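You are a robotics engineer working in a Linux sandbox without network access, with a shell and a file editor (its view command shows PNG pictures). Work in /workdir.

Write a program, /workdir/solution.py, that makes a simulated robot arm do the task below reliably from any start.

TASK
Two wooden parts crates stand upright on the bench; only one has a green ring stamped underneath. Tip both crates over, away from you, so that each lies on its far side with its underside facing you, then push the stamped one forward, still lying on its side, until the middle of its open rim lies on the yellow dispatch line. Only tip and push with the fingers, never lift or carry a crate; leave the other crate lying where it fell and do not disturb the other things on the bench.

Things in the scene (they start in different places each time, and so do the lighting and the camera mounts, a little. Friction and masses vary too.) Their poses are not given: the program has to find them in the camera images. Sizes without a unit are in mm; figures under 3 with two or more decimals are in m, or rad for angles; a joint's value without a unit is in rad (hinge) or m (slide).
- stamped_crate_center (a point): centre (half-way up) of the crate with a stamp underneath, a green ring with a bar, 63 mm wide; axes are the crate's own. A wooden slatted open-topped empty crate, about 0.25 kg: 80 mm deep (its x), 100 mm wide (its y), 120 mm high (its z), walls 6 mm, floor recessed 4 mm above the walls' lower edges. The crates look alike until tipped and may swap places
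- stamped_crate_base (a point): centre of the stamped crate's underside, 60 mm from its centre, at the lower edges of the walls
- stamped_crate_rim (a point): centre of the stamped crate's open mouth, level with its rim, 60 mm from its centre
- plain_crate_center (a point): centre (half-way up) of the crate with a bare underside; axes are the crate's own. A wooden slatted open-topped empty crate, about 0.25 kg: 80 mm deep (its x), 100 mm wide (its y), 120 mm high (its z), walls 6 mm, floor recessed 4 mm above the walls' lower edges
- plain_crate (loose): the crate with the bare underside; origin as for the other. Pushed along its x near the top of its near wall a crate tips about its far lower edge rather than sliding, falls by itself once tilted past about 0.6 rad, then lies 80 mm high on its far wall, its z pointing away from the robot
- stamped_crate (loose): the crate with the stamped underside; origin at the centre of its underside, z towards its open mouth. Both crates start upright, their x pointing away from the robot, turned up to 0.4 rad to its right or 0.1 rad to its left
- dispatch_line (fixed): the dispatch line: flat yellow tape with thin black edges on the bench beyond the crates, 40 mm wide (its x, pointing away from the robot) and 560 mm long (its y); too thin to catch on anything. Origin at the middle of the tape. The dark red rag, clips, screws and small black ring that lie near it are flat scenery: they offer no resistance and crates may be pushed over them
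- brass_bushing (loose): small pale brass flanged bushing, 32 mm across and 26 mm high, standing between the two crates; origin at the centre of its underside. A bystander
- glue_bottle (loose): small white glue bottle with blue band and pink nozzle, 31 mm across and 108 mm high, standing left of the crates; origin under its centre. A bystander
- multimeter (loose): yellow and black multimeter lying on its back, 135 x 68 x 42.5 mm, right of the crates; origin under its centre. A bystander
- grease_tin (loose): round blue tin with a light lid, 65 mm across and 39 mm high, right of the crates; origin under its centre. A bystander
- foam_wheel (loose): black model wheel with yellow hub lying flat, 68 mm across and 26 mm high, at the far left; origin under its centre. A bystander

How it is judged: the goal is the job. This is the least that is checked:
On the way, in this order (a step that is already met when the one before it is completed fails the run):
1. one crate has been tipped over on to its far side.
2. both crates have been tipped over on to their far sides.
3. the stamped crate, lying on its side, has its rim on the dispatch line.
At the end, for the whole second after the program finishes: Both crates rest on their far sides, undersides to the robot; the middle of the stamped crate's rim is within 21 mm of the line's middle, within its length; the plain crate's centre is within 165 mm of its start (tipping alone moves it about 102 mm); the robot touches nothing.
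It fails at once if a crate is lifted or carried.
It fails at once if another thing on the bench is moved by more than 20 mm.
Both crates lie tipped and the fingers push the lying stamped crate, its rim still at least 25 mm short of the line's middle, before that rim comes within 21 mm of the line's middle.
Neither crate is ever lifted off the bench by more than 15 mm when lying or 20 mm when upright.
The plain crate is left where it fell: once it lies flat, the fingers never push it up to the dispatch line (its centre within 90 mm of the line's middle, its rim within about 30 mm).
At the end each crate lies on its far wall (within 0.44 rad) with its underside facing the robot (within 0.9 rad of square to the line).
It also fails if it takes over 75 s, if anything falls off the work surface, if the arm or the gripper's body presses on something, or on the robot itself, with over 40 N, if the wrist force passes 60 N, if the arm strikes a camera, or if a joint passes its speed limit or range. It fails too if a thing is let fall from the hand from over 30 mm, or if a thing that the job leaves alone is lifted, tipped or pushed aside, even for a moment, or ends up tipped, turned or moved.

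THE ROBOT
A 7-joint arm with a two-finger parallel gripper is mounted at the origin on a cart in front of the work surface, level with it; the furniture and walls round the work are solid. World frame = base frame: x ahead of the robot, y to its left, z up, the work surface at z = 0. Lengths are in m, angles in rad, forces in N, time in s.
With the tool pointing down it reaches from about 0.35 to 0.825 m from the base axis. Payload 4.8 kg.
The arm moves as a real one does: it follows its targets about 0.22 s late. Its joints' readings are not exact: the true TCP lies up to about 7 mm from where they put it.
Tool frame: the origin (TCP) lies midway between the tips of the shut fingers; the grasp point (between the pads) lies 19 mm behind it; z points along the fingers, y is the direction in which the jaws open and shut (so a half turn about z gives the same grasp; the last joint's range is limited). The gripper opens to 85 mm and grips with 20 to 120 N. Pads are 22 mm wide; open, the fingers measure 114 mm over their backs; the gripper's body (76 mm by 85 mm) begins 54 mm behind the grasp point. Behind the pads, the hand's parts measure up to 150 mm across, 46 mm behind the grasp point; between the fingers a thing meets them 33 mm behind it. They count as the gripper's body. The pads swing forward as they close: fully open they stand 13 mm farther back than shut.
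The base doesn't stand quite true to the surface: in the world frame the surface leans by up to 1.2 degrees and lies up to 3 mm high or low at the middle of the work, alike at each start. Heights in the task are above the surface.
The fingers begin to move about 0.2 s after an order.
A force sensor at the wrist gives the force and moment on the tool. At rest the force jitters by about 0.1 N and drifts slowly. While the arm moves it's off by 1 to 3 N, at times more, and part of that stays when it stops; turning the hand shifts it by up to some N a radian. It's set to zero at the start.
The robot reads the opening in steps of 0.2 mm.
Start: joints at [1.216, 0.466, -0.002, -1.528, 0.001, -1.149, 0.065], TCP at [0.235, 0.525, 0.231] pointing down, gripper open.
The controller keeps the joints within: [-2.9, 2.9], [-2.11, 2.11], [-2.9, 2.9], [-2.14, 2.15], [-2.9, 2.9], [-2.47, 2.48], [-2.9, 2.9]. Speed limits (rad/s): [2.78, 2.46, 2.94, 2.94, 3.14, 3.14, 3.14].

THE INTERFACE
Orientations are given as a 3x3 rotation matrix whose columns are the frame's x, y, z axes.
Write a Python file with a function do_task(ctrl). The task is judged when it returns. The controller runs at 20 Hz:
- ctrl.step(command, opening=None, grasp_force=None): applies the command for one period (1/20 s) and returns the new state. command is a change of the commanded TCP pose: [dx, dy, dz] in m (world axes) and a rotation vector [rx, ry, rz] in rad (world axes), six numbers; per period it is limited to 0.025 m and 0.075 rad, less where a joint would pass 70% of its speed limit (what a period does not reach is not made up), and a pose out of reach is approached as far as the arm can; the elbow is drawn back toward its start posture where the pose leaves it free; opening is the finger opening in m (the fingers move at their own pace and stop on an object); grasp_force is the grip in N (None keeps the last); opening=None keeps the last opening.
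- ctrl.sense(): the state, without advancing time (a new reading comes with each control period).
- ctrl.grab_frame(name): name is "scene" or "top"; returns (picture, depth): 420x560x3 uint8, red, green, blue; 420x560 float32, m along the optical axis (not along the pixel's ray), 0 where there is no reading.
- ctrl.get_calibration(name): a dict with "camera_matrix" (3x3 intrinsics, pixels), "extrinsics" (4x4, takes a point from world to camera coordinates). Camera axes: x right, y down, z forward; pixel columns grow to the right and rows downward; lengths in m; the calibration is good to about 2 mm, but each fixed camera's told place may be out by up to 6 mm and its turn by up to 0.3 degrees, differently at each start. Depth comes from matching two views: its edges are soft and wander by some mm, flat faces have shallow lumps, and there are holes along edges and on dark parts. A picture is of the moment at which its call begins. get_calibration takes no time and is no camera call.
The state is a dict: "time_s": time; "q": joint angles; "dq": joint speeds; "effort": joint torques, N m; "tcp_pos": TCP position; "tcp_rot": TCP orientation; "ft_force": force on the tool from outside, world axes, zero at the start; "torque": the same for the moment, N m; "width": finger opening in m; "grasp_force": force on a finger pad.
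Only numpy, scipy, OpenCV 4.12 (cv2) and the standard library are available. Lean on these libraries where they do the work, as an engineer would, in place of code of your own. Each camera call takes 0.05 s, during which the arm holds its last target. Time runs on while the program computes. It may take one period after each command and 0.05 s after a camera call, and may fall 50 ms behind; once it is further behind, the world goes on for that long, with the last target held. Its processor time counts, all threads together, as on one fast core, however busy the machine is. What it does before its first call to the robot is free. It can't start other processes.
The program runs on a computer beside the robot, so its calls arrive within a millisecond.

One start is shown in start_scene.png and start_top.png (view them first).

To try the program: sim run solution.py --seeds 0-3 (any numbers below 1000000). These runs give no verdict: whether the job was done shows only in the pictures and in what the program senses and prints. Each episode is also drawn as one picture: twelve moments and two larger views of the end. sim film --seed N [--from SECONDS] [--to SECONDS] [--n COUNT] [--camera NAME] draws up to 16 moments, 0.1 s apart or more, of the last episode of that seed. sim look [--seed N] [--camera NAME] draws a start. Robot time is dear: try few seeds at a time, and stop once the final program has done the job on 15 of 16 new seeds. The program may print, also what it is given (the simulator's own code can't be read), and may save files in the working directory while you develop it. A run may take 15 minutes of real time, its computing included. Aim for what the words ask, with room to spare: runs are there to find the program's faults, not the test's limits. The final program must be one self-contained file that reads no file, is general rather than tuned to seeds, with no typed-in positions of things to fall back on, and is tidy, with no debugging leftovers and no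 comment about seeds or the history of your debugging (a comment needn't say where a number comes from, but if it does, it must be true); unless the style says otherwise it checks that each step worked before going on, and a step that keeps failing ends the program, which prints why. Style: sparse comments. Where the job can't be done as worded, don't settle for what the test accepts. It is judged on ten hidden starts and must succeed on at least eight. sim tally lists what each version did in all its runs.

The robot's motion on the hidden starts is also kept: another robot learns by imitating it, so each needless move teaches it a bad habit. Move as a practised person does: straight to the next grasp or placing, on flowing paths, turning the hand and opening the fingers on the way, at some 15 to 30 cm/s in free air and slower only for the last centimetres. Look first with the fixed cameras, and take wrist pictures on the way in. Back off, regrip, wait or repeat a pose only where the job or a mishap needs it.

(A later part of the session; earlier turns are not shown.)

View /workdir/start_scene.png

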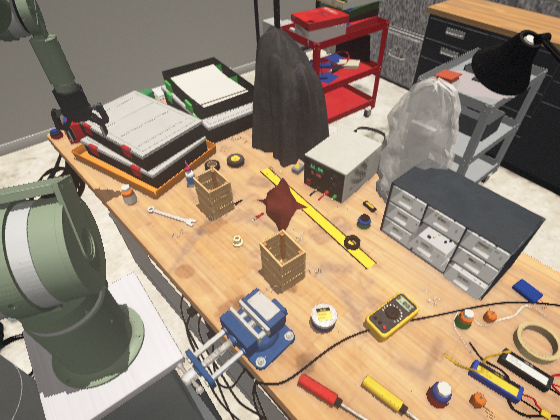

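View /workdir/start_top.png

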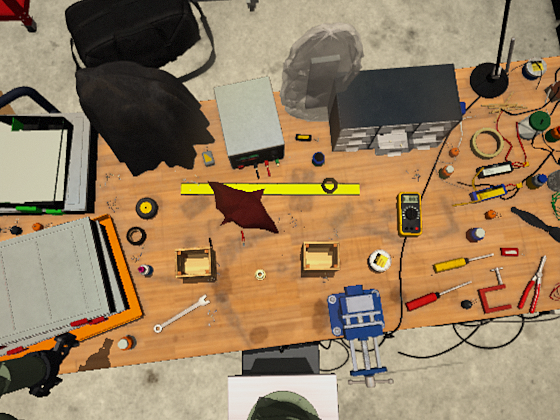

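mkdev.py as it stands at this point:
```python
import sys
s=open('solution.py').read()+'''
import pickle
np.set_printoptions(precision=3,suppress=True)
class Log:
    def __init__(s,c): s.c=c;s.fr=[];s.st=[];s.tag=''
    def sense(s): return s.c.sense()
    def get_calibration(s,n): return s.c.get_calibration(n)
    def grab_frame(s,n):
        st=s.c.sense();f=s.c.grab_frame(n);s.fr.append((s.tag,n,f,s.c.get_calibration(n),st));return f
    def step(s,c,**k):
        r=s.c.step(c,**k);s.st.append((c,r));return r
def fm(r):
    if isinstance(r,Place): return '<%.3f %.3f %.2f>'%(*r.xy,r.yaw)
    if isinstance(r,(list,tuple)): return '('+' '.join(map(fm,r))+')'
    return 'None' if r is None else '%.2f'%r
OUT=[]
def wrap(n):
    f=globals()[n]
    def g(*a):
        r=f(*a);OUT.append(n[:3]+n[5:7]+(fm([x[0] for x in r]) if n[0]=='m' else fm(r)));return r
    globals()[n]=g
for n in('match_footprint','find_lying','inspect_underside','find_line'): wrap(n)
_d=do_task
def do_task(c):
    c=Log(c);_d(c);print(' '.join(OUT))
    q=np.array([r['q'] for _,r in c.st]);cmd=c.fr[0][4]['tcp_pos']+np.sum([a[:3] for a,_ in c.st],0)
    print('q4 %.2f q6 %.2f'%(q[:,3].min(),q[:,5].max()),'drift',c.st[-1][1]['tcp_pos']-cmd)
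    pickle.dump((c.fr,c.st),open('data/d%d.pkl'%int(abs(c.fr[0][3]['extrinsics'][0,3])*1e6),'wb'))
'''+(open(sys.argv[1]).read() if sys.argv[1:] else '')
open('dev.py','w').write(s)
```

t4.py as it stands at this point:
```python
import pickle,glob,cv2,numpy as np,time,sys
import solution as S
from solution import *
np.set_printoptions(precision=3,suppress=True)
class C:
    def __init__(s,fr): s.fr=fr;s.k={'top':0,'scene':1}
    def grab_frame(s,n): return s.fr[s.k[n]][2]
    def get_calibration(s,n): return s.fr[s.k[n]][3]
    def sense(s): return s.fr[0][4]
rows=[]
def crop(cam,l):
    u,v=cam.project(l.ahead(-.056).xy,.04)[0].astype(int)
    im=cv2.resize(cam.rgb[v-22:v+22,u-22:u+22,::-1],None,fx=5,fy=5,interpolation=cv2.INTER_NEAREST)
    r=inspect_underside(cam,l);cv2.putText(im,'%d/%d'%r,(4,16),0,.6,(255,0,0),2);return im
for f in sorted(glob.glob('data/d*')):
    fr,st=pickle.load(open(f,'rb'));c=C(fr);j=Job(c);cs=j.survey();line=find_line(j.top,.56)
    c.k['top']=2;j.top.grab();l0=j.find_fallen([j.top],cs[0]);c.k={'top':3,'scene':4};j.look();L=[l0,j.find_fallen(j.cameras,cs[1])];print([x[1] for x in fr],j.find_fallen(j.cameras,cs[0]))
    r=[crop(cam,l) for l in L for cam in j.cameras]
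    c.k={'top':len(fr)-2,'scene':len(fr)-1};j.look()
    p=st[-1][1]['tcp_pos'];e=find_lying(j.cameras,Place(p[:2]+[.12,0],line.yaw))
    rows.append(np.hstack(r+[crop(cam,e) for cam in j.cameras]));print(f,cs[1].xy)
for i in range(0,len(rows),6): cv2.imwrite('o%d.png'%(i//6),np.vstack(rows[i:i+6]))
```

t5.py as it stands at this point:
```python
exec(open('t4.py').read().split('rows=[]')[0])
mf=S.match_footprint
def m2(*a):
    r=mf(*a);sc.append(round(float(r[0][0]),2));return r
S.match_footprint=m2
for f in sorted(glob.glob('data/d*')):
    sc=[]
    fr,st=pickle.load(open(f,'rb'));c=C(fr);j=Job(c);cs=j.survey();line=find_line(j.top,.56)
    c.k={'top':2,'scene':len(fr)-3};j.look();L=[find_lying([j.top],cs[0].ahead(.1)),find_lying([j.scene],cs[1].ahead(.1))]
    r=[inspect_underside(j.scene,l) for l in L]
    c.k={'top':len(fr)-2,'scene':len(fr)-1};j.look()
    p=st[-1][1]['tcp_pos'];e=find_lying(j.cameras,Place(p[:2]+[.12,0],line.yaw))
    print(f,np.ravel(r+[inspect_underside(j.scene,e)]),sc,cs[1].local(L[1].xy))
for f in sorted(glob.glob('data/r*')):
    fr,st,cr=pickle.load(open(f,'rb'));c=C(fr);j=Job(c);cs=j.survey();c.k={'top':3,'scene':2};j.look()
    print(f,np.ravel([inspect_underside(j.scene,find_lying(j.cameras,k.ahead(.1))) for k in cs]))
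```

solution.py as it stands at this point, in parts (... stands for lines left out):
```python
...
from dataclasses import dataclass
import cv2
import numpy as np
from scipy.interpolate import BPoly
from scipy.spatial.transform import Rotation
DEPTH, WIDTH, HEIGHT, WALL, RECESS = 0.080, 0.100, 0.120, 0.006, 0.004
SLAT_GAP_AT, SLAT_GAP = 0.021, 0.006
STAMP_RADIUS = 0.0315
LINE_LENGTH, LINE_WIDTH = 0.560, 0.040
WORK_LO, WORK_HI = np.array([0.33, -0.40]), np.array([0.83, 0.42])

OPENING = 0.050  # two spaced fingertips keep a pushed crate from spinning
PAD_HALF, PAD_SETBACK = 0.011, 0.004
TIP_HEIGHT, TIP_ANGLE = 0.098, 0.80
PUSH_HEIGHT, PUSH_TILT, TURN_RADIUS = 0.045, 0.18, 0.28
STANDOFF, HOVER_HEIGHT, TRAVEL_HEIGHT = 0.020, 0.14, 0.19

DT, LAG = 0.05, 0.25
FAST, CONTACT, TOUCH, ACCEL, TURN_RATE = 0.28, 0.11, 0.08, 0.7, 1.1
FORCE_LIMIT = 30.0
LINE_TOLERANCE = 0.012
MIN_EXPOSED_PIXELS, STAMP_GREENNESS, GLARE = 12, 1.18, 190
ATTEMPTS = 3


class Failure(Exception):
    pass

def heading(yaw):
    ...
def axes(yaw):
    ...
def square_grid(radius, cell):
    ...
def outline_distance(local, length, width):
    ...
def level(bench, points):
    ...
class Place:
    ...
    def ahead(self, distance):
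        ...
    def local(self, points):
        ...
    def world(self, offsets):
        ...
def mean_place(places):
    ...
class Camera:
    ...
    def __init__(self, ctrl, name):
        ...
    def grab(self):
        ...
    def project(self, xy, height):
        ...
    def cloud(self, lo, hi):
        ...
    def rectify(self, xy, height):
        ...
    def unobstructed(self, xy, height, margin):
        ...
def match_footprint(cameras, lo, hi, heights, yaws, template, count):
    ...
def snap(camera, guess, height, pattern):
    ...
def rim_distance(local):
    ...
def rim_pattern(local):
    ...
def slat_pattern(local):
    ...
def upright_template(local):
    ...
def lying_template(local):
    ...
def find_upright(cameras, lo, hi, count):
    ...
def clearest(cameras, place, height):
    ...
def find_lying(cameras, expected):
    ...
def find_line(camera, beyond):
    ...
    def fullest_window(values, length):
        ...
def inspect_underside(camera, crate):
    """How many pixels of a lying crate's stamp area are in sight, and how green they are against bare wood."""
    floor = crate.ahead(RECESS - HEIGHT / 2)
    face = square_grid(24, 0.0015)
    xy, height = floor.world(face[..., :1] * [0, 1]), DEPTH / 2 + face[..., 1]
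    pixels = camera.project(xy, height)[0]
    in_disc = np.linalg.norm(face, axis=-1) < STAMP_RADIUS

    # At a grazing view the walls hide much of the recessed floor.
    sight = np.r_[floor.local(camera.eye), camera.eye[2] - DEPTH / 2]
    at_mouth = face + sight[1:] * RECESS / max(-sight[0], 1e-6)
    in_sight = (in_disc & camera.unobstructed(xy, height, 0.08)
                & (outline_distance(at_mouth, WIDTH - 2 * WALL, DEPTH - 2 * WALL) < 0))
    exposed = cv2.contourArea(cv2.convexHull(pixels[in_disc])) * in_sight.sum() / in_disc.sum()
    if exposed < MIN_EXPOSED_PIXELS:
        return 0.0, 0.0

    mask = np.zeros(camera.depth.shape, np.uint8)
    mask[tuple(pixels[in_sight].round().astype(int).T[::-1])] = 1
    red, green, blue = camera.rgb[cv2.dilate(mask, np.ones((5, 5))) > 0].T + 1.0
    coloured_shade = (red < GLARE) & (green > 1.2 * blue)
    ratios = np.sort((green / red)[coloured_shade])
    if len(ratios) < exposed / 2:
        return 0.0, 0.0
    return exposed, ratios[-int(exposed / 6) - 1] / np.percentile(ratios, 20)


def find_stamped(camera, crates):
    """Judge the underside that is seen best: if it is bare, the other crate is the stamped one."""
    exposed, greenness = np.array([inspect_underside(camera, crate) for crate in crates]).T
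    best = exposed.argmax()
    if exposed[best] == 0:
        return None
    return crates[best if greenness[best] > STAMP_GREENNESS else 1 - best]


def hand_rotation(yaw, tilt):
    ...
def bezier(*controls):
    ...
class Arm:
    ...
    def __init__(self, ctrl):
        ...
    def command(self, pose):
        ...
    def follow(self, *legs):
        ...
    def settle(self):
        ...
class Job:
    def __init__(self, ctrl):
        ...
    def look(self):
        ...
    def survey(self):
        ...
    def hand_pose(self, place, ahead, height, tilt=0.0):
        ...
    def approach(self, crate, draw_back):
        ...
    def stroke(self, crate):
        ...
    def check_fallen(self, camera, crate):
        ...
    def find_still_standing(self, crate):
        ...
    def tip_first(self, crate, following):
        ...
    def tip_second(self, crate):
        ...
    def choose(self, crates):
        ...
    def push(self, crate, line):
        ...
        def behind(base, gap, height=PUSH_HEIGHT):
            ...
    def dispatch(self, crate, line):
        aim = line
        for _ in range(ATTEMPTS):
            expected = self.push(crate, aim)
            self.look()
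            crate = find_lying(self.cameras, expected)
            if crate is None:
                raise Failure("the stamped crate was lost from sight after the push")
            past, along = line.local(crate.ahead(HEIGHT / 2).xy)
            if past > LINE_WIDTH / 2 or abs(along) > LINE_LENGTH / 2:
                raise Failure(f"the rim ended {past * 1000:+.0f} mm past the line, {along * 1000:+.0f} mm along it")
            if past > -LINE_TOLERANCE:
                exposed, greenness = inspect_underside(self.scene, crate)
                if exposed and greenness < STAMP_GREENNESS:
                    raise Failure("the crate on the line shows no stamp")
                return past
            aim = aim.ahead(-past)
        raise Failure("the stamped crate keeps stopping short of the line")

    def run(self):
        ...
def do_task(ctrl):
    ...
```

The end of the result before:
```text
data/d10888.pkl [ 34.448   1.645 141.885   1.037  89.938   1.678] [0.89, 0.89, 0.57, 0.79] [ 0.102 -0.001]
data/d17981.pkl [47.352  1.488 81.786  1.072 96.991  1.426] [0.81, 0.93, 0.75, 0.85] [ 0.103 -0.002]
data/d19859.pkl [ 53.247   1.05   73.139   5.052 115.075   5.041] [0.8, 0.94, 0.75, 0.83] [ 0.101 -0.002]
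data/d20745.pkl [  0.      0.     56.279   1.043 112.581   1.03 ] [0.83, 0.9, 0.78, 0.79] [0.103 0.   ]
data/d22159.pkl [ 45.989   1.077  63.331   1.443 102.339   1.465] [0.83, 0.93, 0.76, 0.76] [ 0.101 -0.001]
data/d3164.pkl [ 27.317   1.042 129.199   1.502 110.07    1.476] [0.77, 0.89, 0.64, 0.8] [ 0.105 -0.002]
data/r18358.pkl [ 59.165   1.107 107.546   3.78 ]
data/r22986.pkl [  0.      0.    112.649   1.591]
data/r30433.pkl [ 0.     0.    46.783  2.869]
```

```bash
cd /workdir; sed -i 's/= 12, 1.18, 190/= 12, 1.24, 190/' solution.py; python3 mkdev.py; rm data/d*; sim run dev.py --seeds 5,9,10,11,12,13; python3 - <<'E'
s=open('t4.py').read().replace("c.k={'top':3,'scene':4}","c.k={'top':2,'scene':3}").replace("j.find_fallen([j.top],cs[0])","find_lying([j.top],cs[0].ahead(.1))").replace("j.find_fallen(j.cameras,cs[1])","find_lying([j.scene],cs[1].ahead(.1))").replace(",j.find_fallen(j.cameras,cs[0])","").replace("'%d/%d'","'%d/%.2f'")
open('t4.py','w').write(s)
E
python3 t4.py
```

View /workdir/o0.png

```text
seed 5: ran (11.81 s, 0.16 s of it while the program computed)
  peaks (forces smoothed over 0.04 s; joint_speed as a share of its limit): {'wrist_N': 2.51, 'joint_speed': 0.26}
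  printed:
    Done: the stamped crate's rim is -4 mm from the middle of the line.
    mat_f(0.83 0.61) finli<0.735 0.052 -0.03> mat_f(0.90) finly<0.562 0.161 -0.38> mat_f(0.79) finly<0.565 -0.068 -0.29> insct(0.00 0.00) insct(60.10 1.04) mat_f(0.82) finly<0.674 0.161 -0.03> insct(98.06 3.87)
    q4 -2.06 q6 -0.47 drift [0.004 0.002 0.003]
seed 9: ran (12.0 s, 0.1 s of it while the program computed)
  peaks (forces smoothed over 0.04 s; joint_speed as a share of its limit): {'wrist_N': 3.1, 'joint_speed': 0.2}
  printed:
    Done: the stamped crate's rim is -6 mm from the middle of the line.
    mat_f(0.87 0.72) finli<0.739 0.032 0.03> mat_f(0.87) finly<0.586 0.254 0.05> mat_f(0.79) finly<0.564 -0.128 -0.37> insct(93.51 3.36) insct(53.24 1.14) mat_f(0.81) finly<0.666 0.255 0.03> insct(99.85 5.25)
    q4 -2.02 q6 -0.48 drift [0.004 0.002 0.003]
seed 10: ran (11.08 s, 0.13 s of it while the program computed)
  peaks (forces smoothed over 0.04 s; joint_speed as a share of its limit): {'wrist_N': 3.39, 'joint_speed': 0.29}
  printed:
    Done: the stamped crate's rim is -2 mm from the middle of the line.
    mat_f(0.78 0.72) finli<0.748 0.033 -0.04> mat_f(0.86) finly<0.581 0.159 -0.24> mat_f(0.66) finly<0.584 -0.040 0.01> insct(44.38 1.07) insct(127.16 1.46) mat_f(0.78) finly<0.682 -0.045 -0.04> insct(128.58 1.46)
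    q4 -2.05 q6 -0.38 drift [0.004 0.001 0.003]
seed 11: ran (12.01 s, 0.11 s of it while the program computed)
  peaks (forces smoothed over 0.04 s; joint_speed as a share of its limit): {'wrist_N': 2.87, 'joint_speed': 0.28}
  printed:
    Done: the stamped crate's rim is -10 mm from the middle of the line.
    mat_f(0.86 0.63) finli<0.695 0.038 -0.06> mat_f(0.94) finly<0.558 0.214 -0.34> mat_f(0.75) finly<0.581 -0.090 -0.14> insct(0.00 0.00) insct(102.76 1.10) mat_f(0.85) finly<0.634 0.217 -0.08> insct(77.07 3.34)
    q4 -2.03 q6 -0.50 drift [0.004 0.002 0.004]
seed 12: ran (10.63 s, 0.13 s of it while the program computed)
  peaks (forces smoothed over 0.04 s; joint_speed as a share of its limit): {'wrist_N': 2.86, 'joint_speed': 0.24}
  printed:
    Done: the stamped crate's rim is -5 mm from the middle of the line.
    mat_f(0.86 0.82) finli<0.708 0.059 -0.04> mat_f(0.75) finly<0.573 0.174 -0.14> mat_f(0.77) finly<0.578 -0.087 -0.34> insct(54.91 1.08) insct(50.18 4.80) mat_f(0.85) finly<0.637 -0.088 -0.14> insct(107.79 5.53)
    q4 -2.02 q6 -0.40 drift [ 0.004 -0.     0.003]
seed 13: ran (10.97 s, 0.17 s of it while the program computed)
  peaks (forces smoothed over 0.04 s; joint_speed as a share of its limit): {'wrist_N': 2.5, 'joint_speed': 0.23}
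  printed:
    Done: the stamped crate's rim is -1 mm from the middle of the line.
    mat_f(0.83 0.78) finli<0.741 0.056 -0.03> mat_f(0.91) finly<0.573 0.255 0.01> mat_f(0.80) finly<0.580 -0.081 -0.42> insct(80.40 1.04) insct(33.41 2.56) mat_f(0.80) finly<0.676 -0.088 -0.10> insct(123.51 5.26)
    q4 -2.00 q6 -0.40 drift [ 0.004 -0.     0.003]
seed 5 drawn, picture: /workdir/pics/film_23_5.png
seed 9 drawn, picture: /workdir/pics/film_23_9.png
seed 10 drawn, picture: /workdir/pics/film_23_10.png
seed 11 drawn, picture: /workdir/pics/film_23_11.png
seed 12 drawn, picture: /workdir/pics/film_23_12.png
seed 13 drawn, picture: /workdir/pics/film_23_13.png
6 run
['top', 'scene', 'top', 'scene', 'top', 'scene']
data/d20745.pkl [ 0.466 -0.039]
['top', 'scene', 'top', 'scene', 'top', 'scene']
data/d22952.pkl [ 0.467 -0.091]
['top', 'scene', 'top', 'scene', 'top', 'scene']
data/d32126.pkl [ 0.484 -0.039]
['top', 'scene', 'top', 'scene', 'top', 'scene']
data/d4378.pkl [ 0.477 -0.075]
['top', 'scene', 'top', 'scene', 'top', 'scene']
data/d8262.pkl [ 0.476 -0.041]
['top', 'scene', 'top', 'scene', 'top', 'scene']
data/d8328.pkl [ 0.483 -0.052]
```

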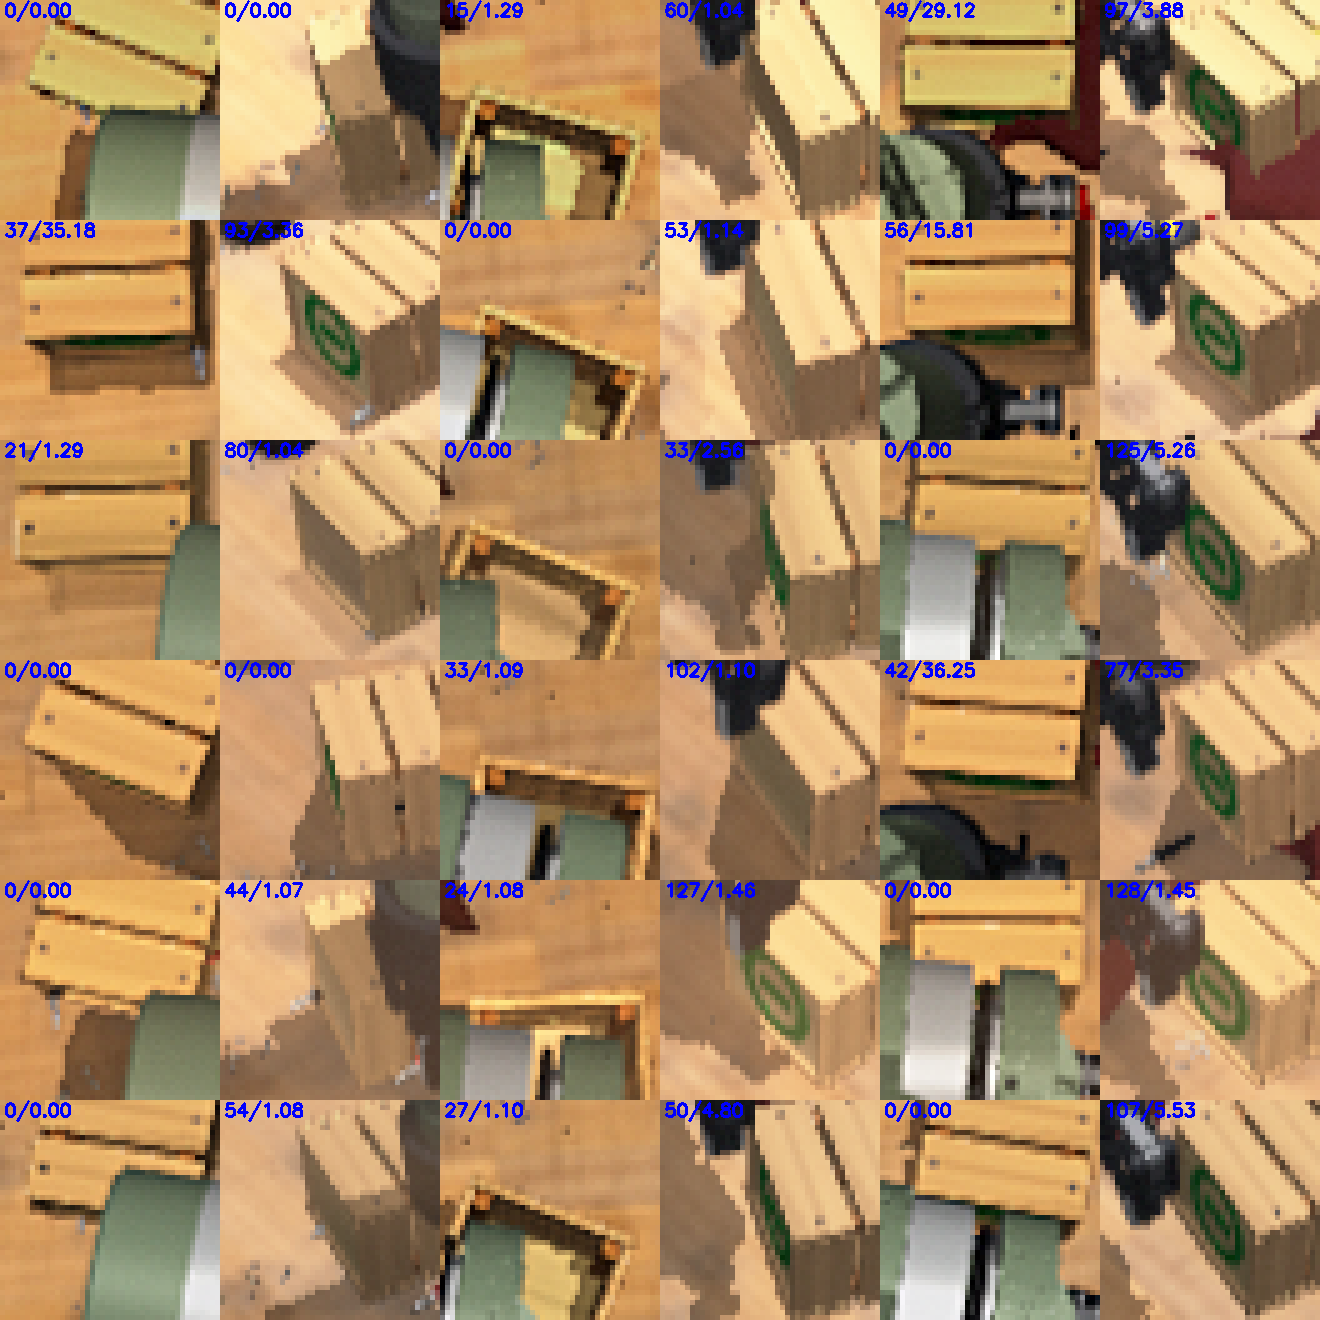

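```bash
cd /workdir; python3 - <<'E'
s=open('solution.py').read()
a=s.index('    coloured_shade =');b=s.index('def find_stamped')
s=s[:a]+'''    coloured = green > 1.2 * blue
    if coloured.sum() < exposed / 2:
        return 0.0, 0.0
    ratios = (green / red)[coloured]
    wood = np.percentile(ratios, 20)
    ratios[red[coloured] > GLARE] = wood  # overexposed wood turns greenish
    return exposed, np.sort(ratios)[-int(exposed / 6) - 1] / wood


'''+s[b:]
s=s.replace("PUSH_HEIGHT, PUSH_TILT, TURN_RADIUS = 0.045, 0.18, 0.28","PUSH_HEIGHT, PUSH_TILT, PUSH_EXTRA, TURN_RADIUS = 0.045, 0.18, 0.004, 0.28").replace("        aim = line\n","        aim = line.ahead(PUSH_EXTRA)\n")
open('solution.py','w').write(s)
E
sed -i 's/len(fr)-3/3/' t5.py; python3 t5.py
cat > inj.py <<'E'
_st=Job.stroke;_n=[0]
def stroke(s,c):
    a,(arc,v)=_st(s,c);_n[0]+=1
    return (a,(arc[:14],v)) if _n[0] in(1,3) else (a,(arc,v))
Job.stroke=stroke
_fs=find_stamped;_m=[0]
def find_stamped(*a):
    _m[0]+=1
    return None if _m[0]==1 else _fs(*a)
PUSH_EXTRA=-.03
E
python3 mkdev.py inj.py; sim run dev.py --seeds 13-14
```

```text
data/d20745.pkl [ 0.     0.    60.095  1.04  97.772  3.873] [0.83, 0.9, 0.79, 0.81] [0.103 0.   ]
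data/d22952.pkl [93.51   3.344 53.238  1.13  99.353  5.255] [0.87, 0.87, 0.79, 0.81] [0.103 0.001]
data/d32126.pkl [ 80.398   1.045  33.407   2.562 125.834   5.301] [0.83, 0.91, 0.8, 0.8] [ 0.105 -0.001]
data/d4378.pkl [  0.      0.    102.755   1.096  77.359   3.344] [0.86, 0.94, 0.75, 0.83] [ 0.105 -0.   ]
data/d8262.pkl [ 44.385   1.067 127.156   1.463 128.582   1.459] [0.78, 0.86, 0.66, 0.78] [ 0.108 -0.001]
data/d8328.pkl [ 54.91    1.082  50.18    4.803 107.982   5.685] [0.86, 0.75, 0.77, 0.86] [0.101 0.001]
data/r18358.pkl [ 59.165   1.105 107.546   3.742]
data/r22986.pkl [  0.      0.    112.649   1.588]
data/r30433.pkl [ 0.     0.    46.783  2.869]
seed 13: ran (22.12 s, 0.12 s of it while the program computed)
  peaks (forces smoothed over 0.04 s; joint_speed as a share of its limit): {'wrist_N': 2.6, 'joint_speed': 0.22}
  printed:
    Done: the stamped crate's rim is +0 mm from the middle of the line.
    mat_f(0.83 0.78) finli<0.741 0.056 -0.03> mat_f(0.12) finlyNone mat_f(0.24) finlyNone mat_f(0.57) mat_f(0.89) finly<0.575 0.257 0.02> mat_f(0.23) finlyNone mat_f(0.28) finlyNone mat_f(0.54) mat_f(0.75) finly<0.581 -0.081 -0.40> insct(82.18 1.05) insct(40.10 2.77) mat_f(0.83) finly<0.645 -0.088 -0.19> mat_f(0.77) finly<0.677 -0.089 -0.09> insct(126.94 5.46)
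    q4 -2.02 q6 -0.39 drift [ 0.004 -0.     0.003]
seed 14: ran (21.6 s, 0.15 s of it while the program computed)
  peaks (forces smoothed over 0.04 s; joint_speed as a share of its limit): {'wrist_N': 3.15, 'joint_speed': 0.3}
  printed:
    Done: the stamped crate's rim is -0 mm from the middle of the line.
    mat_f(0.86 0.77) finli<0.734 0.042 0.05> mat_f(0.18) finlyNone mat_f(0.20) finlyNone mat_f(0.72) mat_f(0.93) finly<0.576 0.217 -0.04> mat_f(0.24) finlyNone mat_f(0.20) finlyNone mat_f(0.60) mat_f(0.82) finly<0.568 -0.111 -0.36> insct(75.41 1.57) insct(53.74 1.05) mat_f(0.87) finly<0.626 0.221 0.05> mat_f(0.79) finly<0.665 0.223 0.05> insct(102.14 1.69)
    q4 -2.04 q6 -0.45 drift [0.004 0.002 0.003]
seed 13 drawn, picture: /workdir/pics/film_25_13.png
seed 14 drawn, picture: /workdir/pics/film_25_14.png
2 run
```

View /workdir/pics/film_25_14.png

```bash
cd /workdir; sim film --seed 9 --from 2 --to 12 --n 16 --camera scene; sed -n '/^class Job/,$p' solution.py
```

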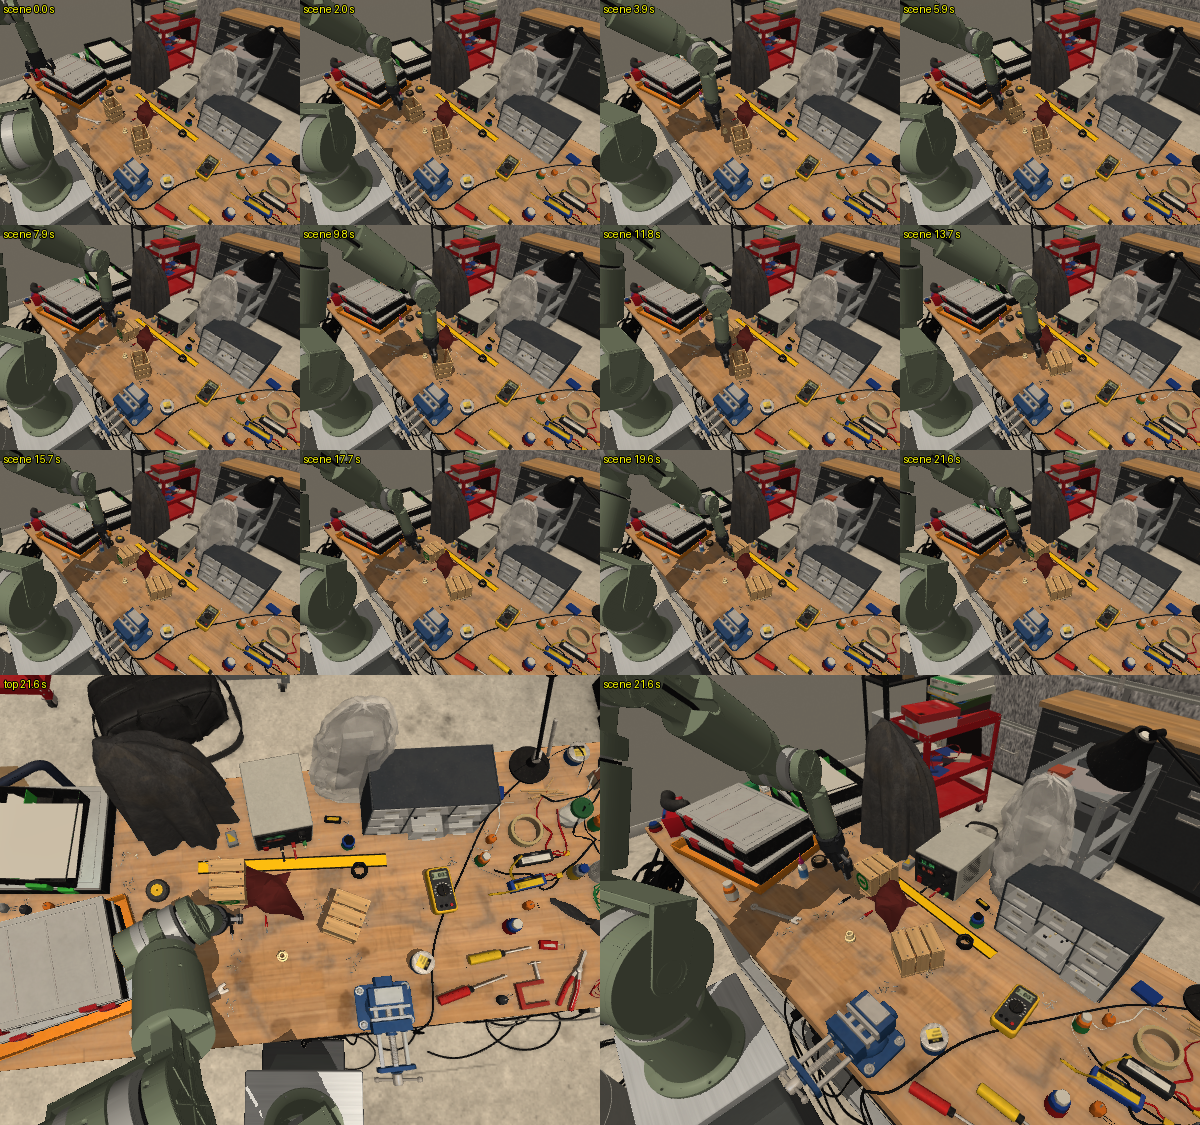

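```text
picture: /workdir/pics/part_0_9.png
class Job:
    def __init__(self, ctrl):
        self.cameras = [Camera(ctrl, "top"), Camera(ctrl, "scene")]
        self.top, self.scene = self.cameras
        self.bench = np.mean([camera.bench for camera in self.cameras], 0)
        self.arm = Arm(ctrl)

    def look(self):
        for camera in self.cameras:
            camera.grab()

    def survey(self):
        """Find the crates, nearest to the hand first, and shift the cameras to agree on them."""
        guesses = find_upright(self.cameras, WORK_LO, WORK_HI, 2)
        if len(guesses) < 2:
            raise Failure("two upright crates were not found")
        seen = [[snap(camera, guess, HEIGHT, rim_pattern) for guess in guesses] for camera in self.cameras]
        crates = [mean_place(places) for places in zip(*seen)]
        for camera, places in zip(self.cameras, seen):
            camera.eye[:2] += mean_place(crates).xy - mean_place(places).xy
        return sorted(crates, key=lambda crate: np.linalg.norm(crate.xy - self.arm.pose[:2]))

    def hand_pose(self, place, ahead, height, tilt=0.0):
        """The pose with the fingertips' leading edge at a height, some way ahead of a place."""
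        xy = place.ahead(ahead - PAD_HALF * np.cos(tilt) + PAD_SETBACK * np.sin(tilt)).xy
        z = level(self.bench, xy) + height - PAD_HALF * np.sin(tilt) - PAD_SETBACK * np.cos(tilt)
        return np.r_[xy, z, place.yaw, tilt]

    def approach(self, crate, draw_back):
        """The leg that swoops down behind an upright crate's near wall."""
        wall = crate.ahead(-DEPTH / 2)
        leave = self.arm.pose.copy()
        leave[:2] -= draw_back * heading(leave[3])
        leave[2] = max(leave[2], TRAVEL_HEIGHT)
        return bezier(self.arm.pose, leave,
                      self.hand_pose(wall, -STANDOFF - 0.025, TRAVEL_HEIGHT),
                      self.hand_pose(wall, -STANDOFF - 0.012, TIP_HEIGHT + 0.02),
                      self.hand_pose(wall, -STANDOFF, TIP_HEIGHT + 0.004)), FAST

    def stroke(self, crate):
        """The legs that touch the near wall and follow it as the crate turns about its far lower edge."""
        wall, pivot = crate.ahead(-DEPTH / 2), crate.ahead(DEPTH / 2)
        arc = np.array([self.hand_pose(pivot, *axes(-angle) @ [-DEPTH, TIP_HEIGHT])
                        for angle in np.linspace(0, TIP_ANGLE, 40)])
        return (bezier(self.hand_pose(wall, -STANDOFF, TIP_HEIGHT + 0.004), arc[0]), TOUCH), (arc, CONTACT)

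    def check_fallen(self, camera, crate):
        """Where a tipped crate lies, by a glance with one camera or else a longer look with both."""
        expected = crate.ahead((DEPTH + HEIGHT) / 2)
        camera.grab()
        fallen = find_lying([camera], expected)
        if fallen is None:
            self.arm.settle()
            self.look()
            fallen = find_lying(self.cameras, expected)
        return fallen

    def find_still_standing(self, crate):
        found = find_upright(self.cameras, crate.xy - 0.14, crate.xy + 0.14, 1)
        if not found:
            raise Failure("a crate is neither upright nor lying where it should have fallen")
        return snap(clearest(self.cameras, found[0], HEIGHT), found[0], HEIGHT, rim_pattern)

    def tip_first(self, crate, following):
        """Tip a crate, and check on it from behind the following one, where the arm no longer hides it."""
        for attempt in range(ATTEMPTS):
            self.arm.follow(self.approach(crate, 0.02 if attempt else 0.0), *self.stroke(crate))
            self.arm.follow(self.approach(following, 0.08))
            fallen = self.check_fallen(self.top, crate)
            if fallen:
                return fallen
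            crate = self.find_still_standing(crate)
        raise Failure("the first crate would not tip over")

    def tip_second(self, crate):
        for attempt in range(ATTEMPTS):
            lead_in = [self.approach(crate, 0.08)] if attempt else []
            self.arm.follow(*lead_in, *self.stroke(crate))
            hover = self.hand_pose(crate, DEPTH / 2 - STANDOFF - 0.01, HOVER_HEIGHT, PUSH_TILT / 2)
            self.arm.follow((bezier(self.arm.pose, hover), CONTACT))
            fallen = self.check_fallen(self.scene, crate)
            if fallen:
                return fallen
            crate = self.find_still_standing(crate)
        raise Failure("the second crate would not tip over")

    def choose(self, crates):
        stamped = find_stamped(self.scene, crates)
        if stamped is None:
            aside = self.hand_pose(crates[0], -HEIGHT / 2 - 3 * STANDOFF, TRAVEL_HEIGHT)
            self.arm.follow((bezier(self.arm.pose, aside), FAST))
            self.arm.settle()
            self.scene.grab()
            stamped = find_stamped(self.scene, crates)
        if stamped is None:
            raise Failure("neither underside can be seen well enough to tell which is stamped")
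        return stamped

    def push(self, crate, line):
        """Push on the underside, steering the crate square to the line; returns where it should end."""
        step = 0.001
        bases = [crate.ahead(-HEIGHT / 2)]
        while line.local(bases[-1].ahead(HEIGHT).xy)[0] < -step / 2:
            base = bases[-1].ahead(step)
            base.yaw += np.clip(line.yaw - base.yaw, -step / TURN_RADIUS, step / TURN_RADIUS)
            bases.append(base)

        def behind(base, gap, height=PUSH_HEIGHT):
            return self.hand_pose(base, -gap, height, PUSH_TILT)

        first, last = bases[0], bases[-1]
        above = behind(first, STANDOFF + 0.01, min(HOVER_HEIGHT, self.arm.pose[2]))
        ready = behind(first, STANDOFF / 2)
        self.arm.follow((bezier(self.arm.pose, above, behind(first, STANDOFF + 0.012), ready), FAST),
                        (bezier(ready, behind(first, -RECESS)), TOUCH),
                        (np.array([behind(base, -RECESS) for base in bases]), CONTACT))
        self.arm.follow((bezier(self.arm.pose, behind(last, 0.04), behind(last, 0.05, DEPTH + 0.02)), FAST))
        self.arm.settle()
        return last.ahead(HEIGHT / 2)

    def dispatch(self, crate, line):
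        aim = line.ahead(PUSH_EXTRA)
        for _ in range(ATTEMPTS):
            expected = self.push(crate, aim)
            self.look()
            crate = find_lying(self.cameras, expected)
            if crate is None:
                raise Failure("the stamped crate was lost from sight after the push")
            past, along = line.local(crate.ahead(HEIGHT / 2).xy)
            if past > LINE_WIDTH / 2 or abs(along) > LINE_LENGTH / 2:
                raise Failure(f"the rim ended {past * 1000:+.0f} mm past the line, {along * 1000:+.0f} mm along it")
            if past > -LINE_TOLERANCE:
                exposed, greenness = inspect_underside(self.scene, crate)
                if exposed and greenness < STAMP_GREENNESS:
                    raise Failure("the crate on the line shows no stamp")
                return past
            aim = aim.ahead(-past)
        raise Failure("the stamped crate keeps stopping short of the line")

    def run(self):
        first, second = self.survey()
        line = find_line(self.top, max(first.xy[0], second.xy[0]) + DEPTH)
        fallen = [self.tip_first(first, second), self.tip_second(second)]
        past = self.dispatch(self.choose(fallen), line)
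        print(f"Done: the stamped crate's rim is {past * 1000:+.0f} mm from the middle of the line.")


def do_task(ctrl):
    try:
        Job(ctrl).run()
    except Failure as failure:
        print(f"Stopped: {failure}.")
```

View /workdir/pics/part_0_9.png

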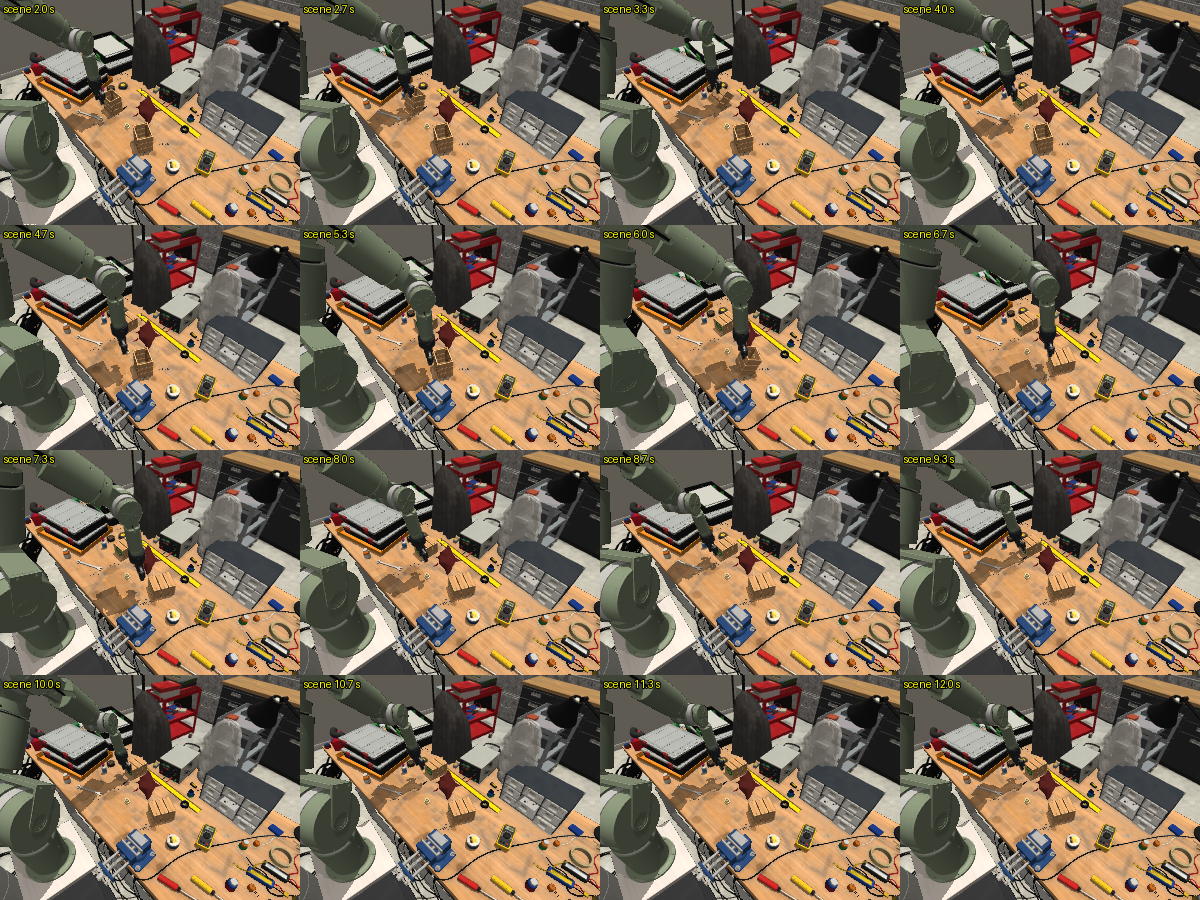

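```bash
cd /workdir; python3 - <<'E'
s=open('solution.py').read()
s=s.replace('''        ready = behind(first, STANDOFF / 2)
        self.arm.follow((bezier(self.arm.pose, above, behind(first, STANDOFF + 0.012), ready), FAST),''','''        low, ready = behind(first, STANDOFF + 0.018), behind(first, STANDOFF / 2 + 0.002)
        self.arm.follow((bezier(self.arm.pose, above, above, low, ready), FAST),''')
open('solution.py','w').write(s)
E
sim run solution.py --seeds 100-107
```

```text
seed 100: ran (12.37 s, 0.12 s of it while the program computed)
  peaks (forces smoothed over 0.04 s; joint_speed as a share of its limit): {'wrist_N': 3.85, 'joint_speed': 0.21}
  printed:
    Done: the stamped crate's rim is -2 mm from the middle of the line.
seed 101: ran (11.31 s, 0.11 s of it while the program computed)
  peaks (forces smoothed over 0.04 s; joint_speed as a share of its limit): {'wrist_N': 4.31, 'joint_speed': 0.22}
  printed:
    Done: the stamped crate's rim is +0 mm from the middle of the line.
seed 102: ran (10.79 s, 0.09 s of it while the program computed)
  peaks (forces smoothed over 0.04 s; joint_speed as a share of its limit): {'wrist_N': 2.57, 'joint_speed': 0.25}
  printed:
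    Done: the stamped crate's rim is -1 mm from the middle of the line.
seed 103: ran (11.69 s, 0.09 s of it while the program computed)
  peaks (forces smoothed over 0.04 s; joint_speed as a share of its limit): {'wrist_N': 2.53, 'joint_speed': 0.25}
  printed:
    Done: the stamped crate's rim is -6 mm from the middle of the line.
seed 104: ran (12.09 s, 0.09 s of it while the program computed)
  peaks (forces smoothed over 0.04 s; joint_speed as a share of its limit): {'wrist_N': 3.2, 'joint_speed': 0.26}
  printed:
    Done: the stamped crate's rim is -6 mm from the middle of the line.
seed 105: ran (11.19 s, 0.09 s of it while the program computed)
  peaks (forces smoothed over 0.04 s; joint_speed as a share of its limit): {'wrist_N': 4.45, 'joint_speed': 0.22}
  printed:
    Done: the stamped crate's rim is +1 mm from the middle of the line.
seed 106: ran (12.24 s, 0.09 s of it while the program computed)
  peaks (forces smoothed over 0.04 s; joint_speed as a share of its limit): {'wrist_N': 3.61, 'joint_speed': 0.25}
  printed:
    Done: the stamped crate's rim is -6 mm from the middle of the line.
seed 107: ran (11.14 s, 0.09 s of it while the program computed)
  peaks (forces smoothed over 0.04 s; joint_speed as a share of its limit): {'wrist_N': 2.82, 'joint_speed': 0.34}
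  printed:
    Done: the stamped crate's rim is +2 mm from the middle of the line.
seed 100 drawn, picture: /workdir/pics/film_33_100.png
seed 101 drawn, picture: /workdir/pics/film_33_101.png
seed 102 drawn, picture: /workdir/pics/film_33_102.png
seed 103 drawn, picture: /workdir/pics/film_33_103.png
seed 104 drawn, picture: /workdir/pics/film_33_104.png
seed 105 drawn, picture: /workdir/pics/film_33_105.png
seed 106 drawn, picture: /workdir/pics/film_33_106.png
seed 107 drawn, picture: /workdir/pics/film_33_107.png
8 run
```

```bash
cd /workdir; sim run solution.py --seeds 108-115 | grep -v drawn; python3 - <<'E'
import cv2,glob,numpy as np
T=[]
for s in range(100,116):
    im=cv2.imread(sorted(glob.glob('pics/film_*_%d.png'%s))[-1])
    t=np.hstack([im[675+150:675+330,130:470],im[675+140:675+320,600+170:600+430]]);cv2.putText(t,str(s),(3,16),0,.6,(255,255,255),2);T.append(cv2.resize(t,None,fx=1.4,fy=1.4,interpolation=cv2.INTER_CUBIC))
for k in(0,1): cv2.imwrite('e%d.png'%k,np.vstack([np.hstack(T[8*k+i:8*k+i+2]) for i in range(0,8,2)]))
E
```

View /workdir/e0.png

View /workdir/e1.png

```text
seed 108: ran (11.14 s, 0.09 s of it while the program computed)
  peaks (forces smoothed over 0.04 s; joint_speed as a share of its limit): {'wrist_N': 2.65, 'joint_speed': 0.28}
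  printed:
    Done: the stamped crate's rim is +1 mm from the middle of the line.
seed 109: ran (11.59 s, 0.09 s of it while the program computed)
  peaks (forces smoothed over 0.04 s; joint_speed as a share of its limit): {'wrist_N': 3.33, 'joint_speed': 0.25}
  printed:
    Done: the stamped crate's rim is -4 mm from the middle of the line.
seed 110: ran (12.3 s, 0.1 s of it while the program computed)
  peaks (forces smoothed over 0.04 s; joint_speed as a share of its limit): {'wrist_N': 4.33, 'joint_speed': 0.23}
  printed:
    Done: the stamped crate's rim is -9 mm from the middle of the line.
seed 111: ran (11.92 s, 0.07 s of it while the program computed)
  peaks (forces smoothed over 0.04 s; joint_speed as a share of its limit): {'wrist_N': 2.26, 'joint_speed': 0.23}
  printed:
    Done: the stamped crate's rim is +0 mm from the middle of the line.
seed 112: ran (11.91 s, 0.11 s of it while the program computed)
  peaks (forces smoothed over 0.04 s; joint_speed as a share of its limit): {'wrist_N': 3.05, 'joint_speed': 0.33}
  printed:
    Done: the stamped crate's rim is -1 mm from the middle of the line.
seed 113: ran (10.94 s, 0.09 s of it while the program computed)
  peaks (forces smoothed over 0.04 s; joint_speed as a share of its limit): {'wrist_N': 5.18, 'joint_speed': 0.22}
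  printed:
    Done: the stamped crate's rim is -0 mm from the middle of the line.
seed 114: ran (12.1 s)
  peaks (forces smoothed over 0.04 s; joint_speed as a share of its limit): {'wrist_N': 2.86, 'joint_speed': 0.23}
  printed:
    Done: the stamped crate's rim is -8 mm from the middle of the line.
seed 115: ran (11.19 s, 0.09 s of it while the program computed)
  peaks (forces smoothed over 0.04 s; joint_speed as a share of its limit): {'wrist_N': 3.27, 'joint_speed': 0.26}
  printed:
    Done: the stamped crate's rim is -0 mm from the middle of the line.
8 run
```

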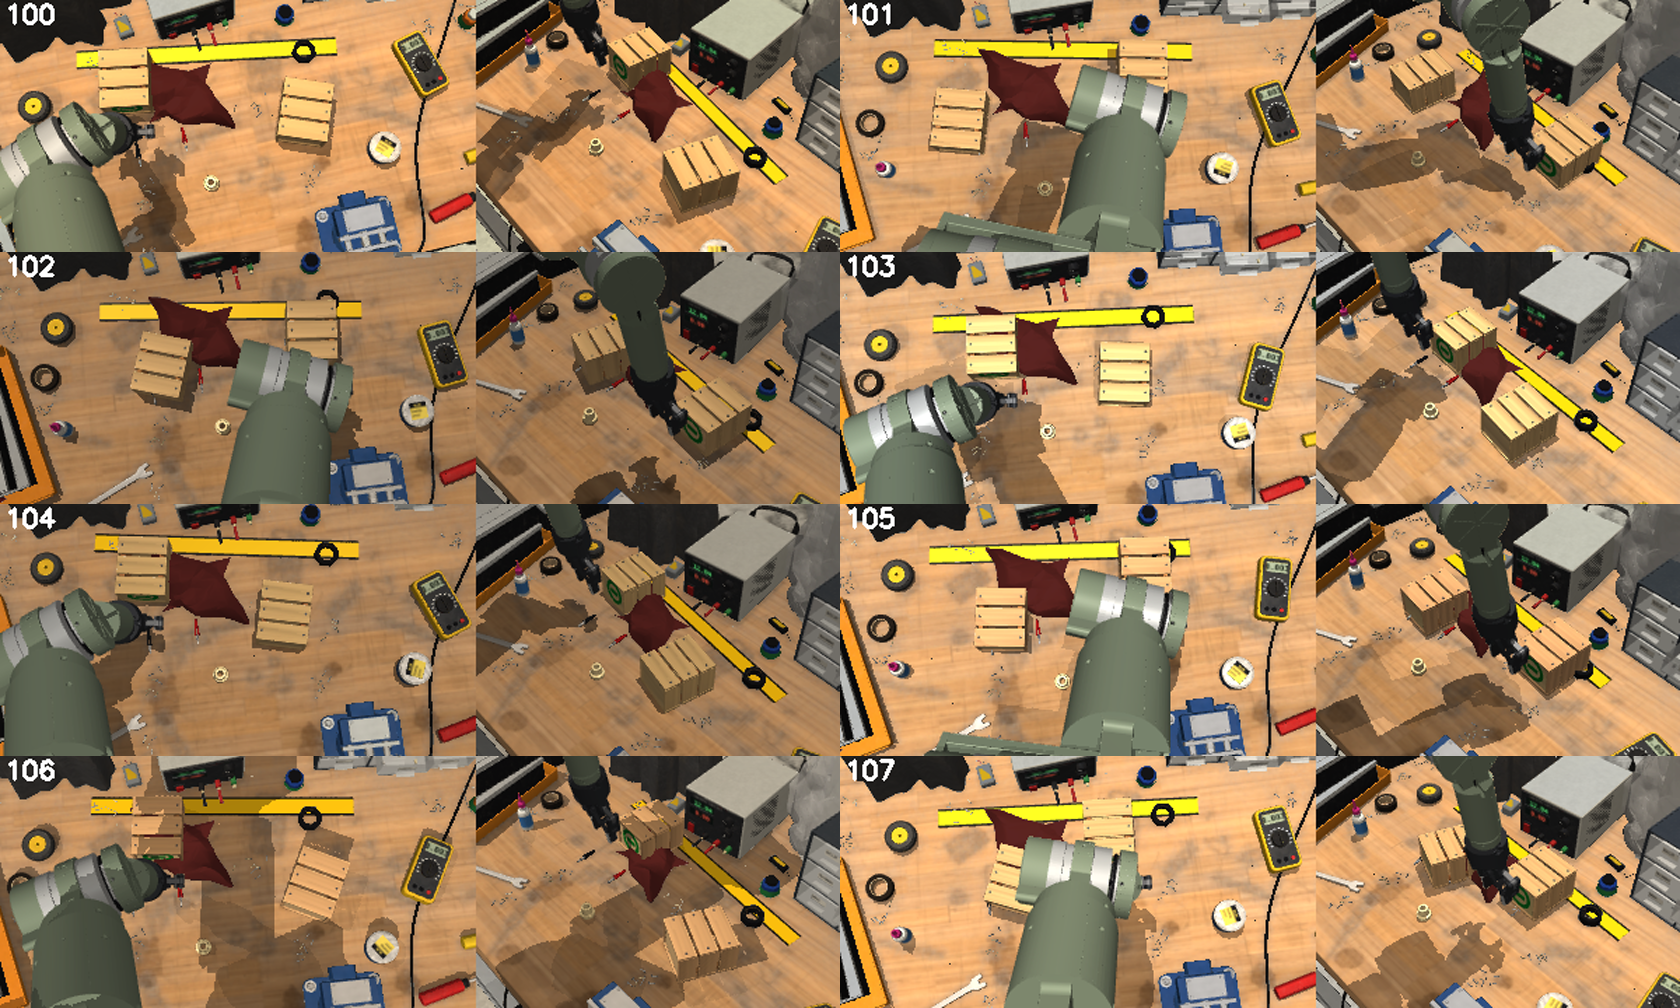

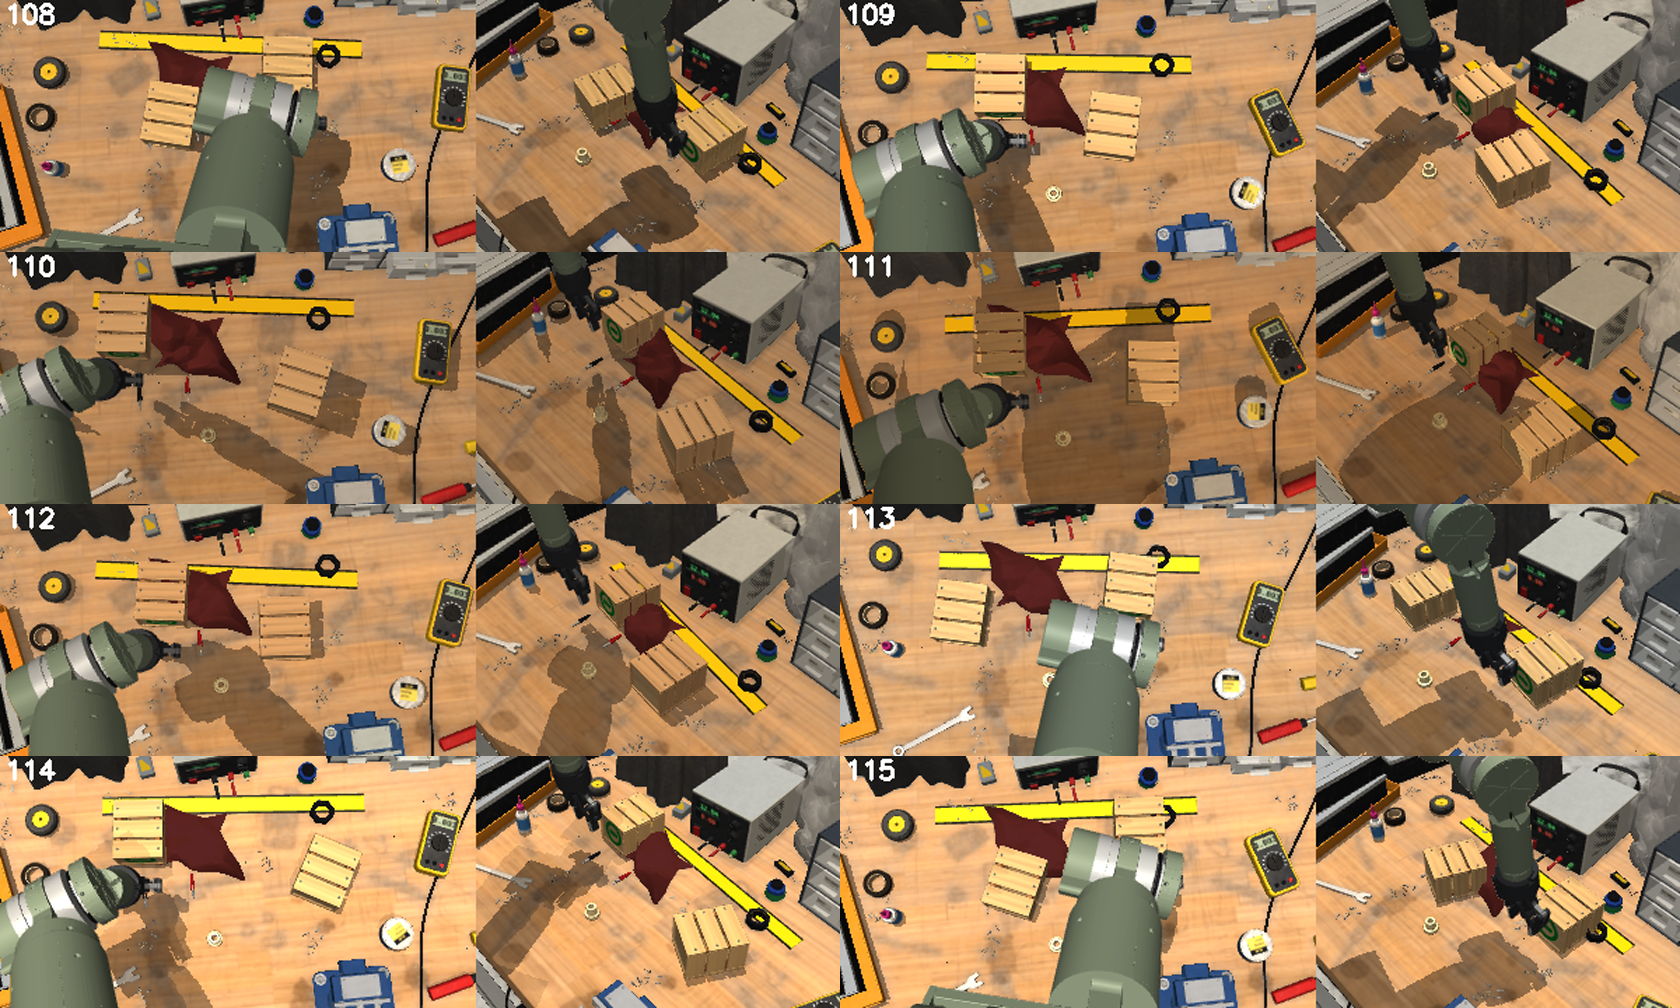

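```bash
cd /workdir; rm -rf data __pycache__ cap.py dev*.py inj.py mkdev.py t?.py v*.py o*.png e?.png T.png S.png H.png; ls; sim tally; grep -n -i -E "seed|open\(|pickle|debug" solution.py
```

```text
pics
solution.py
start_scene.png
start_top.png
version 1, cap.py: 8 runs, on seeds 0-7; peak wrist force 0 N, highest fall 0 mm, largest shift of a thing to be left alone 0 mm
version 2, dev1.py: 3 runs, on seeds 0-2; peak wrist force 7 N, highest fall 2 mm, largest shift of a thing to be left alone 0 mm
version 3, dev.py: 6 runs, on seeds 3-8; peak wrist force 6 N, highest fall 3 mm, largest shift of a thing to be left alone 0 mm
version 4, dev.py: 6 runs, on seeds 5,9-13; peak wrist force 3 N, highest fall 3 mm, largest shift of a thing to be left alone 0 mm
version 5, dev.py: 2 runs, on seeds 13-14; peak wrist force 3 N, highest fall 2 mm, largest shift of a thing to be left alone 0 mm
version 6, solution.py as it stands: 16 runs, on seeds 100-115; peak wrist force 5 N, highest fall 3 mm, largest shift of a thing to be left alone 0 mm
```

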